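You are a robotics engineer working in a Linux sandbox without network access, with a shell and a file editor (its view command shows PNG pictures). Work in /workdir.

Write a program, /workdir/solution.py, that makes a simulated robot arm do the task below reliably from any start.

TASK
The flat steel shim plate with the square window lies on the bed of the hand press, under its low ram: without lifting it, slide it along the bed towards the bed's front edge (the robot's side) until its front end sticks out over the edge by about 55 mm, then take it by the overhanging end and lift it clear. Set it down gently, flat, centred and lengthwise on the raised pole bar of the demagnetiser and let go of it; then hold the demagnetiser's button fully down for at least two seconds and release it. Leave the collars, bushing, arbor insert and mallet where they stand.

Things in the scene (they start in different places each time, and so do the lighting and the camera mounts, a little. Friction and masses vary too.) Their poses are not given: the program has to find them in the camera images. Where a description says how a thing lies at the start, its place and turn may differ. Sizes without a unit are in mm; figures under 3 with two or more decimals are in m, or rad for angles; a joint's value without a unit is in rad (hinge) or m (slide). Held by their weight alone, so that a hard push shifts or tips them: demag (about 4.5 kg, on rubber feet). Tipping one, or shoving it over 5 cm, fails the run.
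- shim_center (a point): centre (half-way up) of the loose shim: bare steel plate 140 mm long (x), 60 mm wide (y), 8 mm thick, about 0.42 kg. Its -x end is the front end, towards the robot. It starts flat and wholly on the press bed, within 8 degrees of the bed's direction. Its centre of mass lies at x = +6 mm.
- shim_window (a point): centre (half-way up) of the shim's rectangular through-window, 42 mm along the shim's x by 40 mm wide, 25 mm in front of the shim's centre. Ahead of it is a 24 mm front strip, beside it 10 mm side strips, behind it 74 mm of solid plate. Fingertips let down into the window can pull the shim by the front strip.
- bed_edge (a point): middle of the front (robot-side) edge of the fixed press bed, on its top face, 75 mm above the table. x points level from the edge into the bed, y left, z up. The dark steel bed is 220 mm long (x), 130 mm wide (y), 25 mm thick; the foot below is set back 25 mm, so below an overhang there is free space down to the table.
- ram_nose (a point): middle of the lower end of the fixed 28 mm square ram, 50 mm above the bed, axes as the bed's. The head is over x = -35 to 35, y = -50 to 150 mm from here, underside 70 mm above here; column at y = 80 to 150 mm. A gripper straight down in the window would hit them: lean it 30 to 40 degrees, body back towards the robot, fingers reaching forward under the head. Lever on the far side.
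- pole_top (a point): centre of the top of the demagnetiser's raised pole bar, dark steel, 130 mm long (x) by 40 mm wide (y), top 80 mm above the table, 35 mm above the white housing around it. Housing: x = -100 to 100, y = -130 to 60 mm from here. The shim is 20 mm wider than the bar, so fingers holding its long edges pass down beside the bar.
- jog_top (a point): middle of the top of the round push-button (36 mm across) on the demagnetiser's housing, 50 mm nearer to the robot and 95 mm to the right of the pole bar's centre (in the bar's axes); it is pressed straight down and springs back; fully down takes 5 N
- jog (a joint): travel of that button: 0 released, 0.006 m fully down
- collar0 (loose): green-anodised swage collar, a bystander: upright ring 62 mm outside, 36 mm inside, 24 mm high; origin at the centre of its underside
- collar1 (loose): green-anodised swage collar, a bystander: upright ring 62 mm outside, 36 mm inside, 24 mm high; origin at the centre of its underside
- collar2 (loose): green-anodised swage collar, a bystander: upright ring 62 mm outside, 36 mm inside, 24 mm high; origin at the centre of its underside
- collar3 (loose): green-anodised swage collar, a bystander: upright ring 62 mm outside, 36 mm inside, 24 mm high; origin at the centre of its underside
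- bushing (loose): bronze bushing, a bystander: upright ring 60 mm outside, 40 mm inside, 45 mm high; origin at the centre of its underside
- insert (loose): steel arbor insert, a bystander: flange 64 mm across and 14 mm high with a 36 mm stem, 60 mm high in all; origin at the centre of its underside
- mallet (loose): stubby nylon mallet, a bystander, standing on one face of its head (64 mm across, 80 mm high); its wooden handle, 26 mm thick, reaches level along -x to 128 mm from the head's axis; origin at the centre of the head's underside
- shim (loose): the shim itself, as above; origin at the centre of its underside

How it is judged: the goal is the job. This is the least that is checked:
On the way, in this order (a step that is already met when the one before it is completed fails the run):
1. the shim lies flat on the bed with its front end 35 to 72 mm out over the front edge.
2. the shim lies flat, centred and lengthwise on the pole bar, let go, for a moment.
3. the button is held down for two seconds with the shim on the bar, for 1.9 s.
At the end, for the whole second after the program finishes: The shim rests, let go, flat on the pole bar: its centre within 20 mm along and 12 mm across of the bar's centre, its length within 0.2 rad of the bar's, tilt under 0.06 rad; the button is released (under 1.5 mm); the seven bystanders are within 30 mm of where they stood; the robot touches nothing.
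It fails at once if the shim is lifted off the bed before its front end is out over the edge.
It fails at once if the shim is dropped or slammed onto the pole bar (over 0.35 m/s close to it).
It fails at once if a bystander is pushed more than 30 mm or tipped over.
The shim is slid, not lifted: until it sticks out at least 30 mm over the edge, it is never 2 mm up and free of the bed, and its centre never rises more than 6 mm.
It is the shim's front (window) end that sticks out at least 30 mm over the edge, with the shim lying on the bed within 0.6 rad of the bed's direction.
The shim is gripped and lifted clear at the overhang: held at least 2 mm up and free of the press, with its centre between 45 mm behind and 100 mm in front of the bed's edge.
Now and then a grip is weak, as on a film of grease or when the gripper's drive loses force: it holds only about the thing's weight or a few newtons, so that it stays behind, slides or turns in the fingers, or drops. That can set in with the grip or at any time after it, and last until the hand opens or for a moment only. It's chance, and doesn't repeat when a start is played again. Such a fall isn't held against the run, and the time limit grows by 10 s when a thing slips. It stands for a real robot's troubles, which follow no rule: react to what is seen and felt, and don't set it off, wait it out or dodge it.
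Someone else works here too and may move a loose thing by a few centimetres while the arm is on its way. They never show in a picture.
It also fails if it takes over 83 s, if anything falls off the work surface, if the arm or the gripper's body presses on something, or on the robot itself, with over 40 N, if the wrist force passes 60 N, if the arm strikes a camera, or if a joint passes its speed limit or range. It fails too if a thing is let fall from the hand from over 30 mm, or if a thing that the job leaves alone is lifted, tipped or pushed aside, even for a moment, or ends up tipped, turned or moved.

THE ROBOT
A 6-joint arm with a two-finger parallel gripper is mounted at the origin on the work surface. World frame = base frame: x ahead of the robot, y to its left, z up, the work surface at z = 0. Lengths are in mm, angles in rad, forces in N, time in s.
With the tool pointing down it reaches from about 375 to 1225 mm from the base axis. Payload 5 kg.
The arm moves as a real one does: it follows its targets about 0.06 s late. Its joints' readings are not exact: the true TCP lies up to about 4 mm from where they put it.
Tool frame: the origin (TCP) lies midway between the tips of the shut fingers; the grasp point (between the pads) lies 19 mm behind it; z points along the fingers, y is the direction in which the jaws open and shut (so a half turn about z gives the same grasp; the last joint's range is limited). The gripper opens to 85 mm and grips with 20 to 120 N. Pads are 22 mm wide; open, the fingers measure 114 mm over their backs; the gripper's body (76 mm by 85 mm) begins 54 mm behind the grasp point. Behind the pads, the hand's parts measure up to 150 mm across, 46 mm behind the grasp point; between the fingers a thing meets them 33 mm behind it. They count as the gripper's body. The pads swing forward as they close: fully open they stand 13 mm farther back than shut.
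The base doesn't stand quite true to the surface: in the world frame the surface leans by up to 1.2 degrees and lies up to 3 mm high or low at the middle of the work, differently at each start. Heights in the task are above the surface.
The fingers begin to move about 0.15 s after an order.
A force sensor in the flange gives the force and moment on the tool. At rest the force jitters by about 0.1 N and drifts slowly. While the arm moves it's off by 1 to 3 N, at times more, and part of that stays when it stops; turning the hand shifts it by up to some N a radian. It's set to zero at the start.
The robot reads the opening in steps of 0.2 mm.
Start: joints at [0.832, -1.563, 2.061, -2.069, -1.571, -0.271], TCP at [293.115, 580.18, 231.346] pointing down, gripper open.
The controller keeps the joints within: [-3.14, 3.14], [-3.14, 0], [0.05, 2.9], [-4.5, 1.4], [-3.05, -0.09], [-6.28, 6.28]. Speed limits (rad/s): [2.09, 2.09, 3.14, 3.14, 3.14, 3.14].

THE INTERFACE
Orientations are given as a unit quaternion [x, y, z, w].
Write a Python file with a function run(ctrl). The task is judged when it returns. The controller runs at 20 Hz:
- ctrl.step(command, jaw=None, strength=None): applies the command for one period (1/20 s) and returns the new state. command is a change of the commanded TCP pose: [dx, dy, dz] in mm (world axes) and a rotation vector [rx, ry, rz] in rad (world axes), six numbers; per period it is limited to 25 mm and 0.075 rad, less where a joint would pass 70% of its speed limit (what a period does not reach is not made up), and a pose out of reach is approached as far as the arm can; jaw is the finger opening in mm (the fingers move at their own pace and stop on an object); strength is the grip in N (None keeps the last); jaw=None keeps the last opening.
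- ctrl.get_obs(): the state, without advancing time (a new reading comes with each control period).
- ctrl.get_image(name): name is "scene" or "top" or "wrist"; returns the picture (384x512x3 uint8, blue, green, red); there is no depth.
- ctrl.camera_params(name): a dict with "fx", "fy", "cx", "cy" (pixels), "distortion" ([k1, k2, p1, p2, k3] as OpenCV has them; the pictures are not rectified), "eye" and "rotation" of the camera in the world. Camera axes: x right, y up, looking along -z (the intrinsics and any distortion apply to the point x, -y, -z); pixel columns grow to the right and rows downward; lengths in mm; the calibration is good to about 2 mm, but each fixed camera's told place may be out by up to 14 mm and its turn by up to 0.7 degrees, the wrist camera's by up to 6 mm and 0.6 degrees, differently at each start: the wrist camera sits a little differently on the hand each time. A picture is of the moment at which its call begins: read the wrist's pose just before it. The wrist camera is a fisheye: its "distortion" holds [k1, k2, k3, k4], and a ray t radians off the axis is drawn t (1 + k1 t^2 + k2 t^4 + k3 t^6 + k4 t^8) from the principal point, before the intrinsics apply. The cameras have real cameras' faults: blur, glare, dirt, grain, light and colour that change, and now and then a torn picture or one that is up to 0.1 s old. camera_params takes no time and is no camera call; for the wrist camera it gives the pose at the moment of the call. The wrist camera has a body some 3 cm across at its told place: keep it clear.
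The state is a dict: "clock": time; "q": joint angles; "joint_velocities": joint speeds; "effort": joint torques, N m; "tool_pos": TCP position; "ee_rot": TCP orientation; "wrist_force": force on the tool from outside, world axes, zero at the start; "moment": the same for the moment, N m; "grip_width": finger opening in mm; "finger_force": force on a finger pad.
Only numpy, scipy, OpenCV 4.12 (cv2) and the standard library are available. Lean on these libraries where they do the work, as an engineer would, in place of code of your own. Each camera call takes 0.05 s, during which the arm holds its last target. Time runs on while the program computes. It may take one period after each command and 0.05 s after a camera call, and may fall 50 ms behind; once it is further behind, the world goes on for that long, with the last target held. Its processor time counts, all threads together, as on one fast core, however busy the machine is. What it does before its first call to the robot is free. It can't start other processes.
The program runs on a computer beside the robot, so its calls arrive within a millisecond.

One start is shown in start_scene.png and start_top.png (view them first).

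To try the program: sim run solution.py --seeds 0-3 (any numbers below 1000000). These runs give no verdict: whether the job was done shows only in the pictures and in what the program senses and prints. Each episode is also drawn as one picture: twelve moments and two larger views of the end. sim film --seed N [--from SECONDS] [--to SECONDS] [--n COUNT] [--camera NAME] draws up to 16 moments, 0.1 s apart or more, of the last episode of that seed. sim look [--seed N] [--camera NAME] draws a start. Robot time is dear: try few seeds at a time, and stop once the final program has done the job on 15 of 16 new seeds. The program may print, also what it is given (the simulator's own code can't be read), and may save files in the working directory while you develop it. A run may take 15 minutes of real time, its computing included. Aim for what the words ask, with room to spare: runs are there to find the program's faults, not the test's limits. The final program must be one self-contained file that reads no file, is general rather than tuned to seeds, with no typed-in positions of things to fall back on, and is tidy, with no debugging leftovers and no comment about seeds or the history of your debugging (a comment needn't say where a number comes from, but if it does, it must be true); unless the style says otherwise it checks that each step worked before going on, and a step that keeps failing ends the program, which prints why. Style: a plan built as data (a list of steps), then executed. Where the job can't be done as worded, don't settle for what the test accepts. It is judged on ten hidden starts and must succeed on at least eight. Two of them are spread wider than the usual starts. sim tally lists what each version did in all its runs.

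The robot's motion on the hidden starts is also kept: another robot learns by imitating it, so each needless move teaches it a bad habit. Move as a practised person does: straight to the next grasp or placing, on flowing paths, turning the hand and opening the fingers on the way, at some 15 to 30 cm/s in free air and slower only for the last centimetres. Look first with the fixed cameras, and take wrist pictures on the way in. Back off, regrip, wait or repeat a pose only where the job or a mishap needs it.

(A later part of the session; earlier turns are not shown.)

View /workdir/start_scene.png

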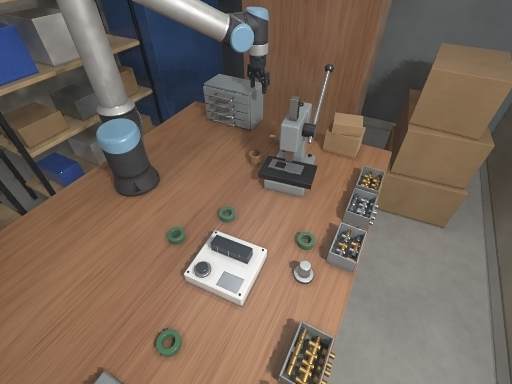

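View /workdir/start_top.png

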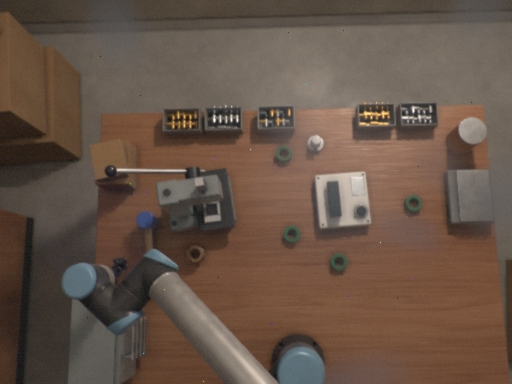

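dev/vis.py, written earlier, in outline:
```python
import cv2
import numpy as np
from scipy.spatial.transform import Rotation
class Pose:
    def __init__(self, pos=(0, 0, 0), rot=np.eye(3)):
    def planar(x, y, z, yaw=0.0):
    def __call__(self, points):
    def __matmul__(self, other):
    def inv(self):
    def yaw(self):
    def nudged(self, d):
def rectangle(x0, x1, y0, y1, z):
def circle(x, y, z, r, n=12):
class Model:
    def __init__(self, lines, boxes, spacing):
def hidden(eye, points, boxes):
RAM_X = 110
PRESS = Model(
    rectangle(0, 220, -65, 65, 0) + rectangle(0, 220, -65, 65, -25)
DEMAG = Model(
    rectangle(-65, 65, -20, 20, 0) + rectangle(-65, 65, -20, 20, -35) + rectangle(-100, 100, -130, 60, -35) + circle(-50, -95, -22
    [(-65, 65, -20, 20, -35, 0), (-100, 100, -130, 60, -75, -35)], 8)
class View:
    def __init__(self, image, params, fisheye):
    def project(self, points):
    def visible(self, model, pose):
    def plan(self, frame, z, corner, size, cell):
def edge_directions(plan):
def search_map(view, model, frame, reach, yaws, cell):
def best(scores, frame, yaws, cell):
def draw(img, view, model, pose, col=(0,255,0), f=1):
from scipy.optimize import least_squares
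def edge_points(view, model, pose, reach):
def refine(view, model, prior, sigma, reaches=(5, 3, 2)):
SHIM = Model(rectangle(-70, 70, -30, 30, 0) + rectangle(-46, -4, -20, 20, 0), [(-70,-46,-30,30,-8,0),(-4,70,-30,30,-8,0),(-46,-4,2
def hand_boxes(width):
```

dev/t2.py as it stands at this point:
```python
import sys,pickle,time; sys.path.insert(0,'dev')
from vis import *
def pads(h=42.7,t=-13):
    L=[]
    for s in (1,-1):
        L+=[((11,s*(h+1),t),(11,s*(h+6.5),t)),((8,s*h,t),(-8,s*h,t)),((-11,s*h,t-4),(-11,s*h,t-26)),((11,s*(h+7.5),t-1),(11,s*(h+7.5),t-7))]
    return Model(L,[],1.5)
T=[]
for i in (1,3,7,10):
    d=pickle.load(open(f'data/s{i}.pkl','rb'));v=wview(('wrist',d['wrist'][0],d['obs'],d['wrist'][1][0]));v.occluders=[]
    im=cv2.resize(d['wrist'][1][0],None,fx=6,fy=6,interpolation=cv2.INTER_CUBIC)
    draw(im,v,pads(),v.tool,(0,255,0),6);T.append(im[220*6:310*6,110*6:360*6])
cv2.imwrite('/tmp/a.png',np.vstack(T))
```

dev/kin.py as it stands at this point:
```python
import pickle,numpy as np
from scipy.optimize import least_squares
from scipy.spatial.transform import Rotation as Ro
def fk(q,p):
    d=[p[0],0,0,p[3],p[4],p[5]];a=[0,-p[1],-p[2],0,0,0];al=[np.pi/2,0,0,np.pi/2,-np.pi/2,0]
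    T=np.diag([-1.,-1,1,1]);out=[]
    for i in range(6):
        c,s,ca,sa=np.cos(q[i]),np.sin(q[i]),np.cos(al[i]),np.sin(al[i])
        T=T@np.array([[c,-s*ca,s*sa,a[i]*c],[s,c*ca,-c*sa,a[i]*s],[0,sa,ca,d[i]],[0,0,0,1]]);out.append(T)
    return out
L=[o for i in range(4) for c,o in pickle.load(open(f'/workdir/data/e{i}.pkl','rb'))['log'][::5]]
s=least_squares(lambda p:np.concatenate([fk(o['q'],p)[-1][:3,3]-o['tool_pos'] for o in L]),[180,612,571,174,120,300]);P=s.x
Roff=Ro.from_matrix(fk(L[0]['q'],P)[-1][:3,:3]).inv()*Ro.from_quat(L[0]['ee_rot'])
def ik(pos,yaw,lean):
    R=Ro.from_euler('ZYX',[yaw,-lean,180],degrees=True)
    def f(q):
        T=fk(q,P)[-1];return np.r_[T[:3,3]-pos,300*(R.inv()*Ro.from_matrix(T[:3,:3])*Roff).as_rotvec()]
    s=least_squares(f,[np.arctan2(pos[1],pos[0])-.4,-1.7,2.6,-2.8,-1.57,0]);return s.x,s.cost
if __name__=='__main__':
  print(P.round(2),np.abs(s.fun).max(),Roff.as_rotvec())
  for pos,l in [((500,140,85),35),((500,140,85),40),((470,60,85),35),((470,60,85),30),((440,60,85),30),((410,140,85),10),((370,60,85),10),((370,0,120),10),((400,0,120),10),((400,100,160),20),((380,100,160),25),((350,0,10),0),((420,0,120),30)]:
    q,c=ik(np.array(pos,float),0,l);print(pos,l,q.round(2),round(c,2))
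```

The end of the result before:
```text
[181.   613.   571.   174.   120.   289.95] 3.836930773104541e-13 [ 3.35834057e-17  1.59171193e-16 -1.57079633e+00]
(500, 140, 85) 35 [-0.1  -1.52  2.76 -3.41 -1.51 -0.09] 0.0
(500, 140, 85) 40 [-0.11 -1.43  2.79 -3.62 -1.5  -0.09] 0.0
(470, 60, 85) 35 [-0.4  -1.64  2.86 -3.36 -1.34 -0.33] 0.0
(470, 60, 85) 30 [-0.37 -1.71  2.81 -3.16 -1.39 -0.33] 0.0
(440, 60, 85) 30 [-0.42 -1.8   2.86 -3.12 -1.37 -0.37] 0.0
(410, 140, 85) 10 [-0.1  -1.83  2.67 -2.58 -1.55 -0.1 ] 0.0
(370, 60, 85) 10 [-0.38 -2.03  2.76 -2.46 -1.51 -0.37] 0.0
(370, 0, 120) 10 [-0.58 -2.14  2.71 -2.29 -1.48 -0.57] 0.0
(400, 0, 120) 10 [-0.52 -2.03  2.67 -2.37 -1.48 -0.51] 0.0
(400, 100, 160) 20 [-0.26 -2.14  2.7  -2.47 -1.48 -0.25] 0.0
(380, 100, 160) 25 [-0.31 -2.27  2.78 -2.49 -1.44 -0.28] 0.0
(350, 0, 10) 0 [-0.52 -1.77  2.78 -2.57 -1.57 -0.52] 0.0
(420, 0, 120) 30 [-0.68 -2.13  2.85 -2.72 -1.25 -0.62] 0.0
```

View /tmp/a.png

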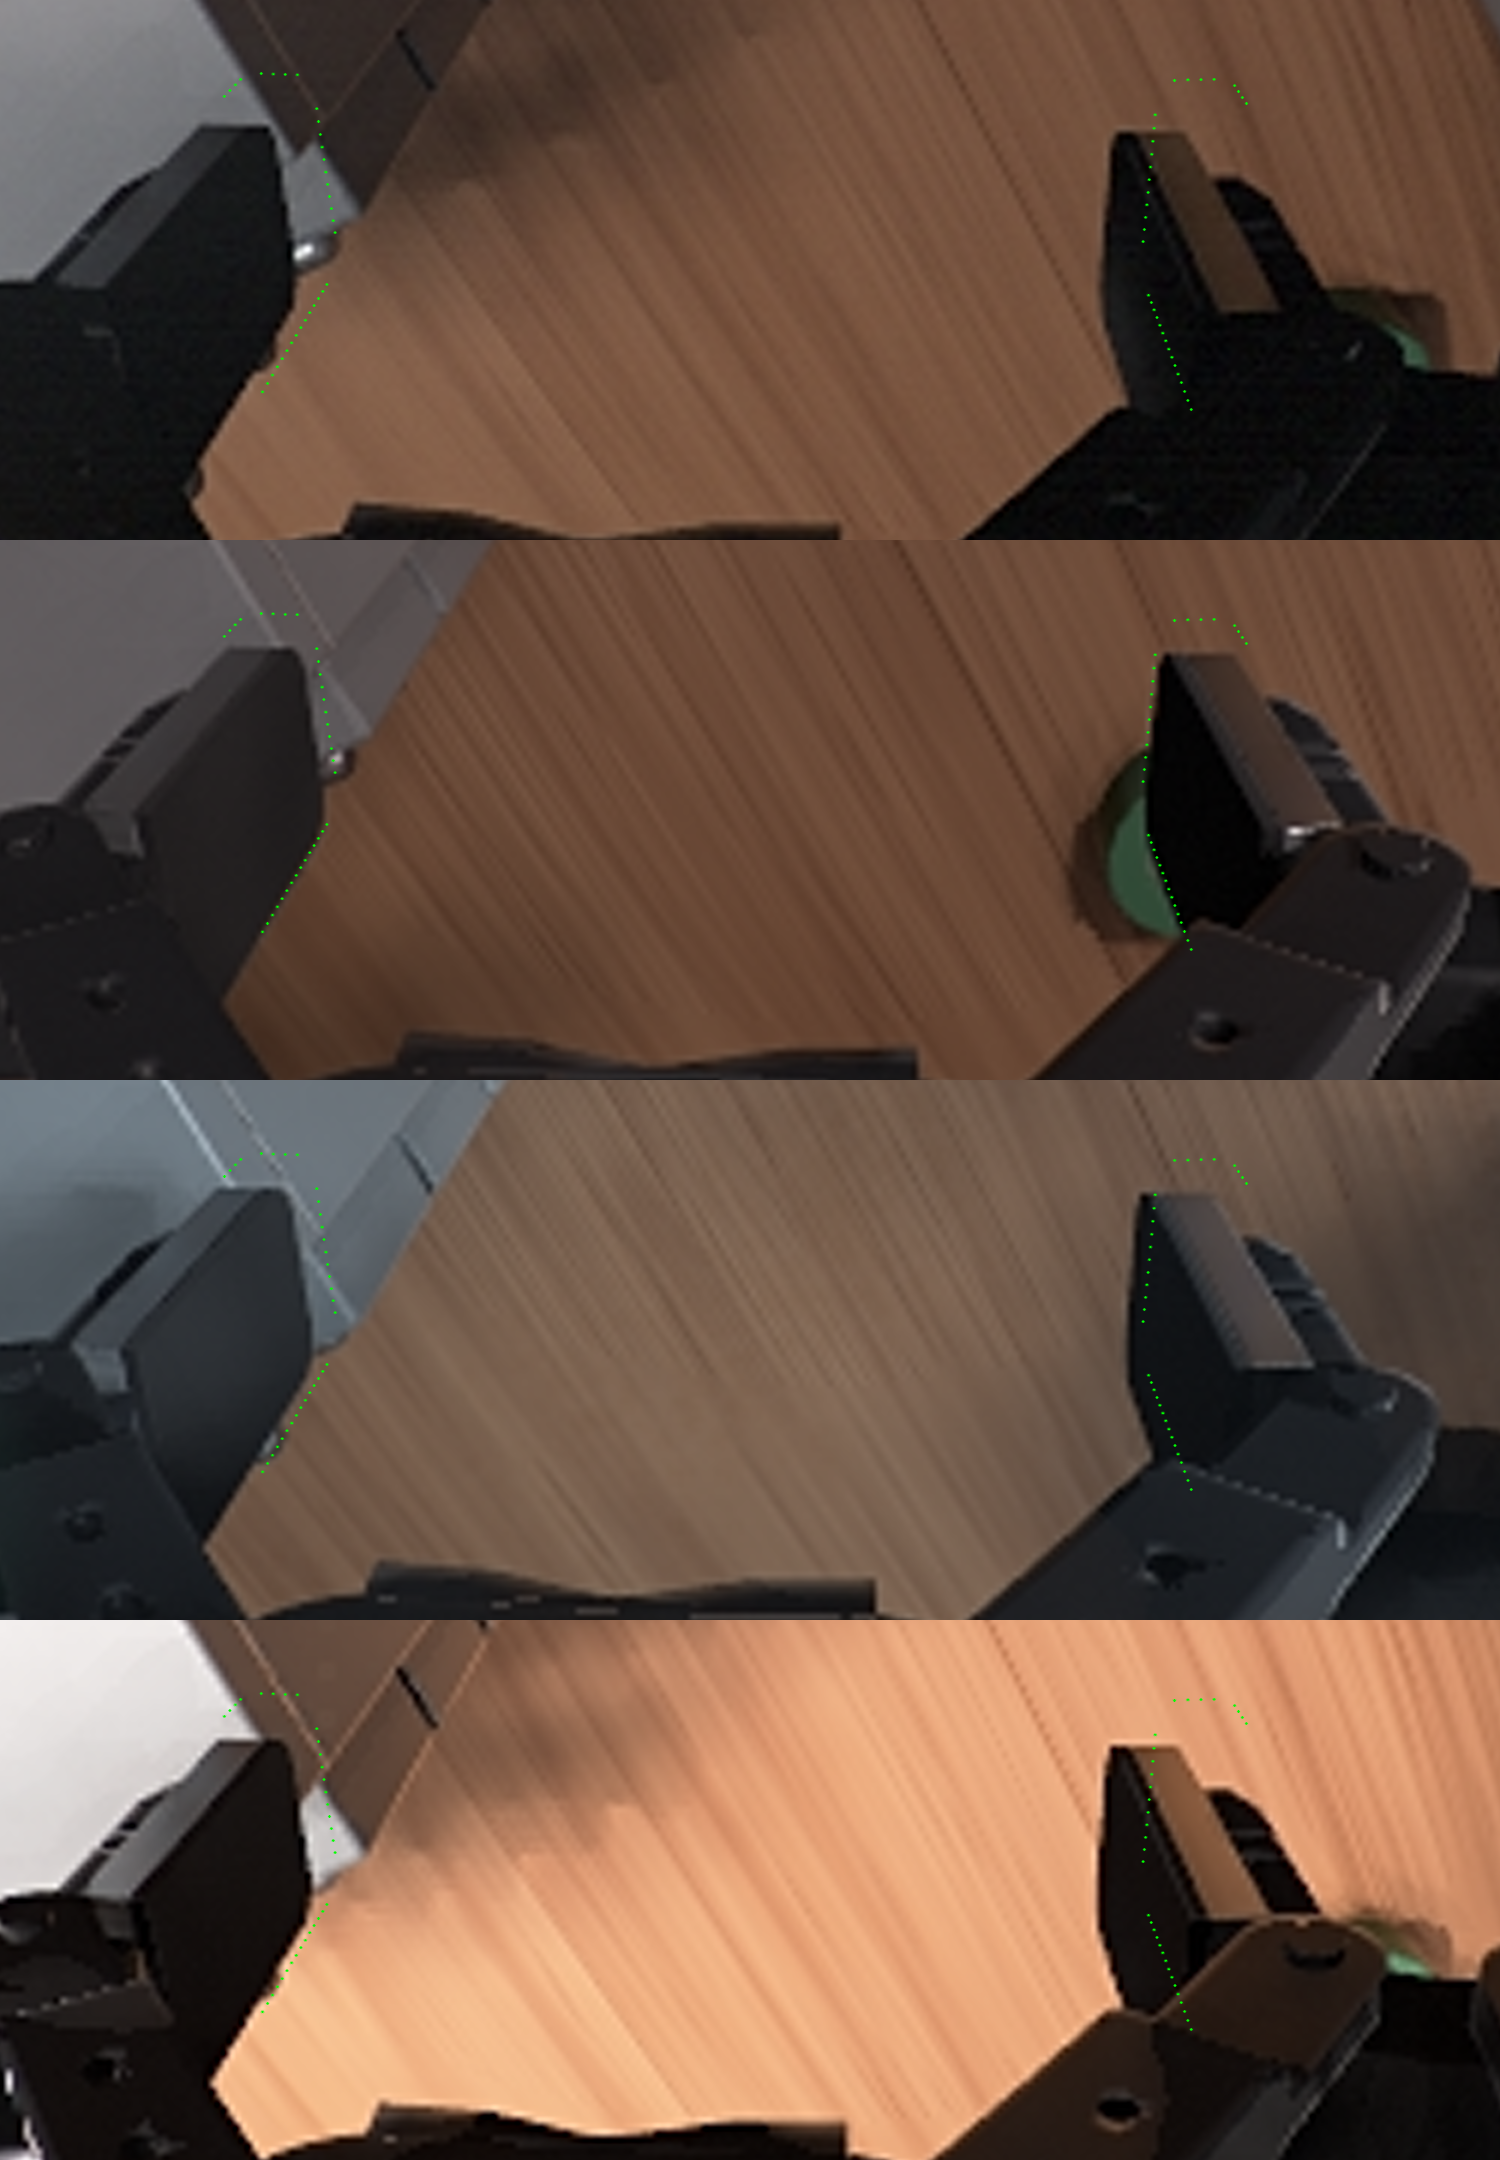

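```bash
cd /workdir; cat >> dev/vis.py <<'E'

def pads(h=42.7,t=-13,X=11):
    L=[]
    for s in (1,-1):
        L+=[((X,s*(h+1),t),(X,s*(h+6.5),t)),((8,s*h,t),(-8,s*h,t)),((-X,s*h,t-4),(-X,s*h,t-18)),((X,s*(h+7.5),t-1),(X,s*(h+7.5),t-7))]
    return Model(L,[],1.0)
def calib(v,M):
    occ,v.occluders=v.occluders,[]
    bestq=(-1,None)
    for dz in (-4,0,4):
        fr=v.tool@Pose((0,0,dz))
        px=v.project(fr(M.points)); t=v.project(fr(M.points+M.along))-px; ang=2*np.arctan2(t[:,1],t[:,0])
        c2,s2=edge_directions(v.image)
        sc=0;R=20
        for (c,r),a in zip(np.rint(px).astype(int),ang):
            w=np.s_[r-R:r+R+1,c-R:c+R+1]
            sc=sc-np.cos(a)*c2[w]-np.sin(a)*s2[w]
        if sc.max()>bestq[0]:
            r,c=np.unravel_index(sc.argmax(),sc.shape)
            depth=v.pose.inv(fr(M.points))[:,2].mean()
            bestq=(sc.max(),Pose(v.pose.rot@np.array([c-R,r-R,0])*depth/v.K[0,0]*.92)@fr)
    p,q=refine(v,M,bestq[1],(3,3,3,.005,.005,.005),(3,2,2))
    v.occluders=occ
    return p,q,bestq[0]/len(M.points)
E
cat > dev/t2.py <<'E'
import sys,pickle,time; sys.path.insert(0,'dev')
from vis import *
np.set_printoptions(precision=2,suppress=True,linewidth=200)
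A=[];T=[]
for i in range(24):
    d=pickle.load(open(f'data/s{i}.pkl','rb'));v=wview(('wrist',d['wrist'][0],d['obs'],d['wrist'][1][0]))
    p,q,s=calib(v,pads()); e=v.tool.inv@p
    A.append(np.r_[e.pos,np.degrees(Rotation.from_matrix(e.rot).as_rotvec())]);print(i,A[-1],round(q,2),round(s,2))
    v.occluders=[]
    im=cv2.resize(d['wrist'][1][0],None,fx=4,fy=4,interpolation=cv2.INTER_CUBIC)
    draw(im,v,pads(),p,(0,255,0),4);T.append(im[225*4:295*4,125*4:350*4])
print(np.mean(A,0),np.std(A,0))
cv2.imwrite('/tmp/a.png',np.vstack([np.hstack(T[i:i+2]) for i in range(0,10,2)]))
E
python3 dev/t2.py
```

View /tmp/a.png

```text
0 [-5.36  1.31 -2.69 -0.05 -0.02  0.07] 0.81 0.85
1 [-4.63 -4.55 -1.87 -0.01 -0.01  0.02] 0.8 0.89
2 [-6.36  0.41  0.34  0.03 -0.01 -0.03] 0.7 0.81
3 [-2.   -0.36 -3.54 -0.02 -0.01  0.04] 0.67 0.87
4 [-1.1  -0.54  3.82 -0.06 -0.02  0.08] 0.79 0.78
5 [ 3.01  0.95  1.96 -0.03 -0.02  0.04] 0.8 0.78
6 [-2.56  1.25 -5.02 -0.04 -0.02  0.07] 0.77 0.8
7 [-2.52 -2.17 -2.25  0.01 -0.02 -0.01] 0.7 0.83
8 [-3.23 -2.52 -1.76 -0.01 -0.01  0.02] 0.69 0.89
9 [-1.75  1.94 -2.23  0.02 -0.02 -0.03] 0.86 0.83
10 [-5.65 -4.3   1.96 -0.04 -0.02  0.05] 0.79 0.86
11 [-6.71  1.23  1.29  0.03 -0.02 -0.04] 0.73 0.91
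12 [-0.36 -0.94 -4.68 -0.01 -0.01  0.04] 0.7 0.88
13 [-2.08  2.54 -3.35  0.02 -0.02 -0.01] 0.68 0.93
14 [-5.01  0.84 -1.88 -0.   -0.01  0.01] 0.67 0.9
15 [-1.3  -5.89 -4.82 -0.02 -0.01  0.05] 0.81 0.74
16 [-5.13 -1.43 -3.64  0.03 -0.02 -0.03] 0.73 0.89
17 [ 2.07 -1.47 -4.21 -0.04 -0.01  0.06] 0.71 0.75
18 [-4.33  0.37 -4.57 -0.02 -0.01  0.02] 0.73 0.88
19 [-3.29 -3.52 -0.71 -0.01 -0.01  0.01] 0.76 0.81
20 [-2.09 -0.31 -3.33 -0.02 -0.02  0.04] 0.68 0.9
21 [-0.42 -0.35 -2.53 -0.04 -0.02  0.07] 0.74 0.84
22 [-4.66  0.23  1.12  0.   -0.01  0.01] 0.69 0.91
23 [-2.95  0.16 -5.46  0.03 -0.02 -0.04] 0.62 0.89
[-2.85 -0.71 -2.   -0.01 -0.02  0.02] [2.41 2.12 2.5  0.03 0.   0.04]
```

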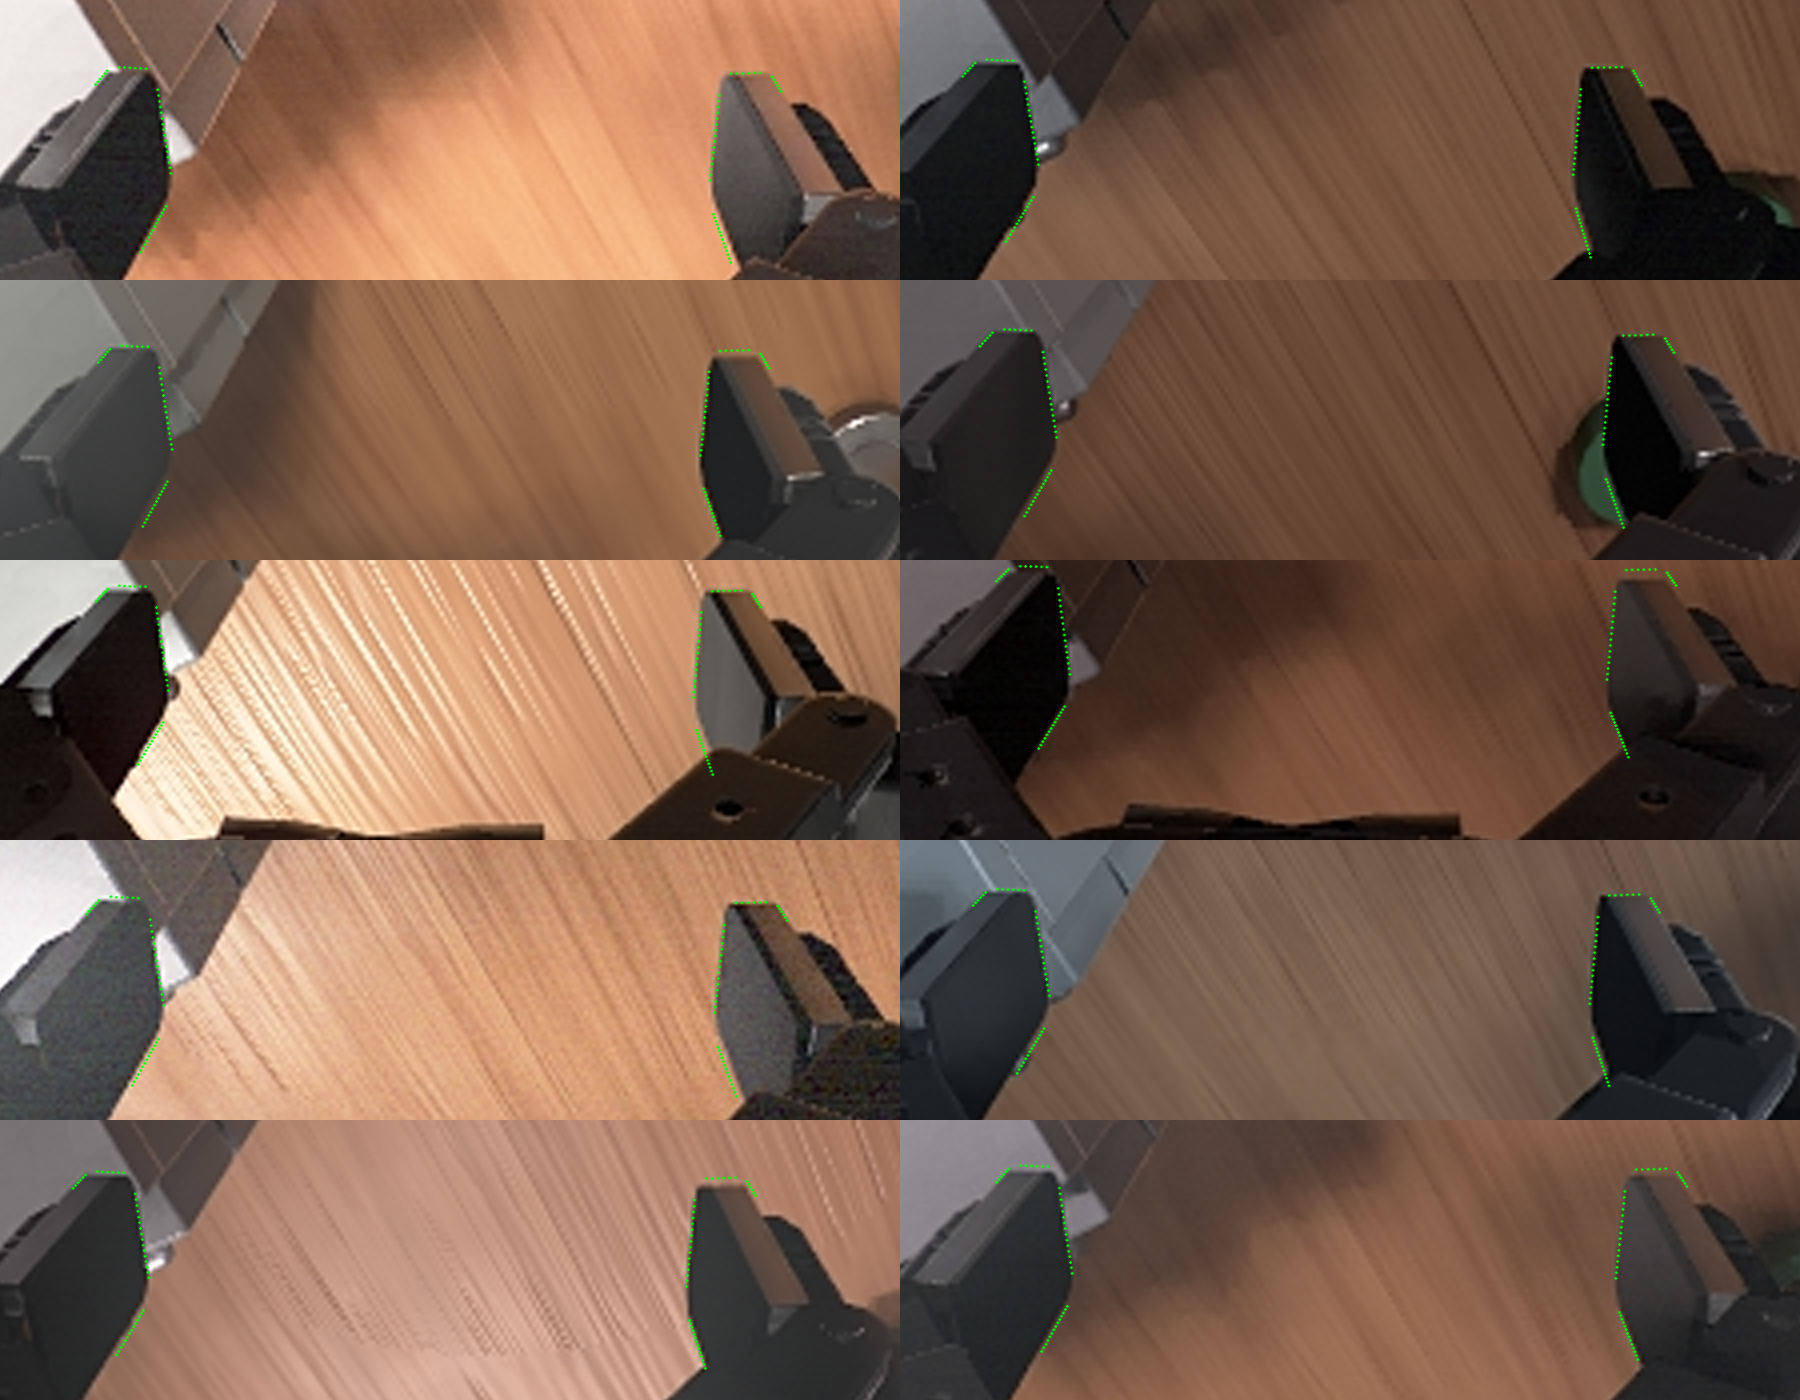

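```bash
cd /workdir; python3 - <<'E'
s=open('dev/vis.py').read()
s=s.replace("L+=[((X,s*(h+1),t),(X,s*(h+6.5),t)),((8,s*h,t),(-8,s*h,t)),((-X,s*h,t-4),(-X,s*h,t-18)),((X,s*(h+7.5),t-1),(X,s*(h+7.5),t-7))]",
"L+=[((9.5,s*(h+1),-15.5),(9.5,s*(h+6.5),-15.5)),((6,s*h,-14.5),(-8,s*h,-14.5)),((-X,s*h,-19),(-X,s*h,-31)),((10.5,s*(h+7.5),-18),(10.5,s*(h+7.5),-23))]").replace("(3,3,3,.005,.005,.005)","(4,4,4,.003,.003,.015)")
open('dev/vis.py','w').write(s)
E
python3 dev/t2.py | tail -8
cat > dev/t3.py <<'E'
import sys,pickle,time; sys.path.insert(0,'dev')
from vis import *
np.set_printoptions(precision=2,suppress=True,linewidth=200)
def show(p): return np.r_[p.pos,np.degrees(Rotation.from_matrix(p.rot).as_rotvec())]
T=[]
for i in range(4):
    d=pickle.load(open(f'data/e{i}.pkl','rb'));v=wview(d['pics'][0])
    p,q,s=calib(v,pads()); fix=(v.tool.inv@p).inv
    bed=Pose(*d['bed']);dm=Pose(*d['dm']);print('seed',i,show(bed),show(dm))
    for k in range(3,13):
        t=time.process_time()
        v=wview(d['pics'][k]); v.pose=v.tool@fix@v.tool.inv@v.pose
        M,fr=(PRESS,bed) if k<8 else (DEMAG,dm)
        yaws=np.radians(np.arange(-6,7,2.))
        c,s=best(search_map(v,M,fr,(50,50),yaws,2.5),fr,yaws,2.5)
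        p,q=refine(v,M,c,(5,5,6,.012,.012,.04),(8,5,3,2))
        im=cv2.resize(d['pics'][k][3],None,fx=2,fy=2,interpolation=cv2.INTER_CUBIC);draw(im,v,M,p,(0,255,0),2)
        ex=''
        if k<8:
            v.occluders.append((p,PRESS.boxes));f2=p@Pose((90,0,8));yaws=np.radians(np.arange(-16,17,2.))
            c2,s2=best(search_map(v,SHIM,f2,(60,40),yaws,1.5),f2,yaws,1.5)
            p2,q2=refine(v,SHIM,c2,(3,3,1,.004,.004,.03),(3,2));ex=f'{show(p.inv@p2)} {s2:.2f} {q2:.2f}'
            draw(im,v,SHIM,p2,(0,0,255),2)
        print(k,show(p),f'{s:.2f} {q:.2f}',ex,round(time.process_time()-t,3))
        if i==3 and k in(5,6,10,12): T.append(im)
cv2.imwrite('/tmp/a.png',np.vstack([np.hstack(T[:2]),np.hstack(T[2:])]))
E
python3 dev/t3.py
```

View /tmp/a.png

```text
17 [ 2.67 -1.47 -2.6  -0.01 -0.    0.36] 0.93 0.83
18 [-4.33  0.41 -2.91 -0.   -0.    0.2 ] 0.93 0.92
19 [-2.34 -3.53  1.12 -0.01 -0.    0.5 ] 0.93 0.9
20 [-0.57 -0.25 -1.46  0.01 -0.   -0.15] 0.93 0.94
21 [ 0.88 -0.27 -0.31 -0.    0.    0.02] 0.93 0.9
22 [-3.07  0.25  2.91  0.   -0.   -0.12] 0.93 0.97
23 [-2.2   0.13 -3.91 -0.01 -0.    0.35] 0.93 0.94
[-1.72 -0.7  -0.22 -0.   -0.    0.04] [2.34 2.12 2.51 0.01 0.   0.25]
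seed 0 [440.  202.5  75.    0.    0.   -9. ] [ 482.5 -275.    80.     0.     0.   -12. ]
3 [438.37 191.91  77.52  -0.41   0.78  -9.14] 0.39 0.53 [121.03  13.67   7.99   0.02  -0.02   4.2 ] 0.83 0.74 0.098
4 [441.5  193.53  70.01  -0.12  -0.32  -8.97] 0.36 0.79 [123.27  10.99   8.46   0.01  -0.05   4.34] 0.81 0.75 0.096
5 [439.87 193.56  76.51   0.22   0.4   -8.24] 0.36 0.76 [122.01   9.45   8.06   0.02  -0.03   3.39] 0.85 0.98 0.094
6 [414.16 197.04  77.09   0.04   0.03  -8.38] 0.48 0.69 [106.04   6.8    7.95   0.    -0.01   3.51] 0.80 0.80 0.066
7 [440.18 193.95  75.04   0.09   0.08  -8.64] 0.63 0.75 [122.33   9.1    8.55   0.02  -0.02   3.83] 0.87 0.98 0.082
8 [ 484.76 -274.33   73.26    0.61    0.43  -11.32] 0.42 0.57  0.05
9 [ 485.85 -276.87   72.14    0.77   -0.    -11.75] 0.60 0.60  0.055
10 [ 485.04 -275.53   74.84    1.23   -0.1   -11.58] 0.74 0.75  0.054
11 [ 486.61 -275.97   73.15    1.09   -0.01  -11.53] 0.74 0.93  0.046
12 [ 485.85 -274.73   77.35   -0.32    0.13  -12.02] 0.79 0.94  0.051
seed 1 [440.  327.5  75.    0.    0.    6. ] [ 440. -155.   80.    0.    0.    0.]
3 [441.93 307.76  75.25   0.06   0.21   6.48] 0.37 0.57 [105.95  -1.91   7.98  -0.01   0.05  -1.28] 0.87 0.91 0.142
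4 [441.46 314.28  71.    -0.04   0.1    7.51] 0.35 0.80 [107.11  -1.59   8.14  -0.01   0.03  -1.38] 0.89 1.00 0.106
5 [433.44 314.98  71.89   0.08  -0.38   7.28] 0.35 0.68 [115.19  -2.22   7.52   0.01   0.03  -0.91] 0.86 0.97 0.107
6 [452.55 315.17  71.66  -0.05   0.     8.12] 0.49 0.80 [96.42 -1.56  7.98  0.01  0.04 -1.75] 0.94 1.00 0.072
7 [441.05 314.68  74.22  -0.02   0.91   7.59] 0.56 0.82 [107.28  -1.99   7.54   0.01   0.01  -1.31] 0.93 1.00 0.09
8 [ 441.66 -168.05   72.86   -0.09    0.51    0.9 ] 0.59 0.73  0.046
9 [ 442.38 -165.83   74.1    -0.21    0.16    0.75] 0.69 0.75  0.046
10 [ 441.11 -170.61   78.17    0.46    0.3     0.73] 0.80 0.74  0.043
11 [ 443.69 -164.35   76.55    0.39    0.39    0.66] 0.93 0.95  0.042
12 [ 442.97 -162.7    79.71   -0.89    0.58    0.32] 0.78 0.82  0.049
seed 2 [552.5 200.   75.    0.    0.   -7.5] [ 615. -220.   80.    0.    0.   -9.]
3 [546.48 191.22  69.97  -0.11  -0.14  -8.13] 0.31 0.60 [116.56   4.6    8.27  -0.    -0.04  -6.36] 0.77 0.61 0.103
4 [551.69 180.02  72.19   0.02  -0.23  -9.45] 0.32 0.76 [116.15   4.36   8.3   -0.    -0.02  -7.67] 0.82 0.60 0.092
5 [544.65 194.27  78.09   0.45   1.1   -7.25] 0.36 0.84 [114.76   5.3    7.91  -0.    -0.04  -6.36] 0.91 1.00 0.092
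6 [549.85 193.44  75.28   0.29   0.    -7.07] 0.42 0.84 [110.78   5.39   8.     0.01   0.01  -6.63] 0.91 1.00 0.07
7 [544.38 193.61  74.02   0.16  -0.05  -6.97] 0.57 0.82 [116.74   5.58   8.42   0.02   0.02  -6.76] 0.92 1.00 0.083
8 [ 605.79 -220.92   72.36    0.26    0.26   -8.73] 0.59 0.73  0.054
9 [ 608.02 -239.92   72.1     0.42    0.17   -8.54] 0.68 0.67  0.056
10 [ 622.75 -230.05   71.29    0.55   -0.09   -8.35] 0.67 0.67  0.055
11 [ 623.67 -230.49   70.28    0.72   -0.06   -8.16] 0.72 0.93  0.046
12 [ 623.   -229.6    72.56    0.02   -0.06   -8.22] 0.55 0.76  0.055
seed 3 [480.   87.5  75.    0.    0.    1.5] [ 512.5 -165.    80.     0.     0.     0. ]
3 [476.55  82.48  74.76   0.22  -0.08  -3.1 ] 0.27 0.61 [100.95  -3.12   7.94   0.01  -0.02  -4.03] 0.78 0.69 0.108
4 [477.02 101.65  74.7    0.36   0.5    1.06] 0.30 0.80 [98.99 -2.16  8.11  0.01 -0.01 -4.48] 0.86 0.64 0.112
5 [477.26 100.04  75.07   0.37   0.44   1.34] 0.42 0.84 [99.46 -2.14  7.76 -0.01 -0.03 -4.7 ] 0.91 1.00 0.104
6 [479.36  99.2   74.15   0.12  -0.03   1.5 ] 0.61 0.90 [98.15 -2.11  7.54 -0.01 -0.01 -4.9 ] 0.87 1.00 0.067
7 [476.62  99.73  75.91   0.16   0.47   1.15] 0.60 0.84 [100.6   -2.45   7.13  -0.03  -0.04  -4.66] 0.87 1.00 0.097
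8 [ 493.8  -137.18   72.77    0.9     0.08    0.17] 0.59 0.63  0.052
9 [ 495.02 -131.05   71.83    0.78    0.15    0.17] 0.77 0.81  0.047
10 [ 495.91 -130.56   71.05    0.51    0.19    0.1 ] 0.72 0.92  0.041
11 [ 496.3  -130.15   71.2     0.42    0.25    0.06] 0.72 0.95  0.037
12 [ 494.59 -131.82   77.65   -0.33   -0.01   -0.32] 0.66 0.73  0.046
```

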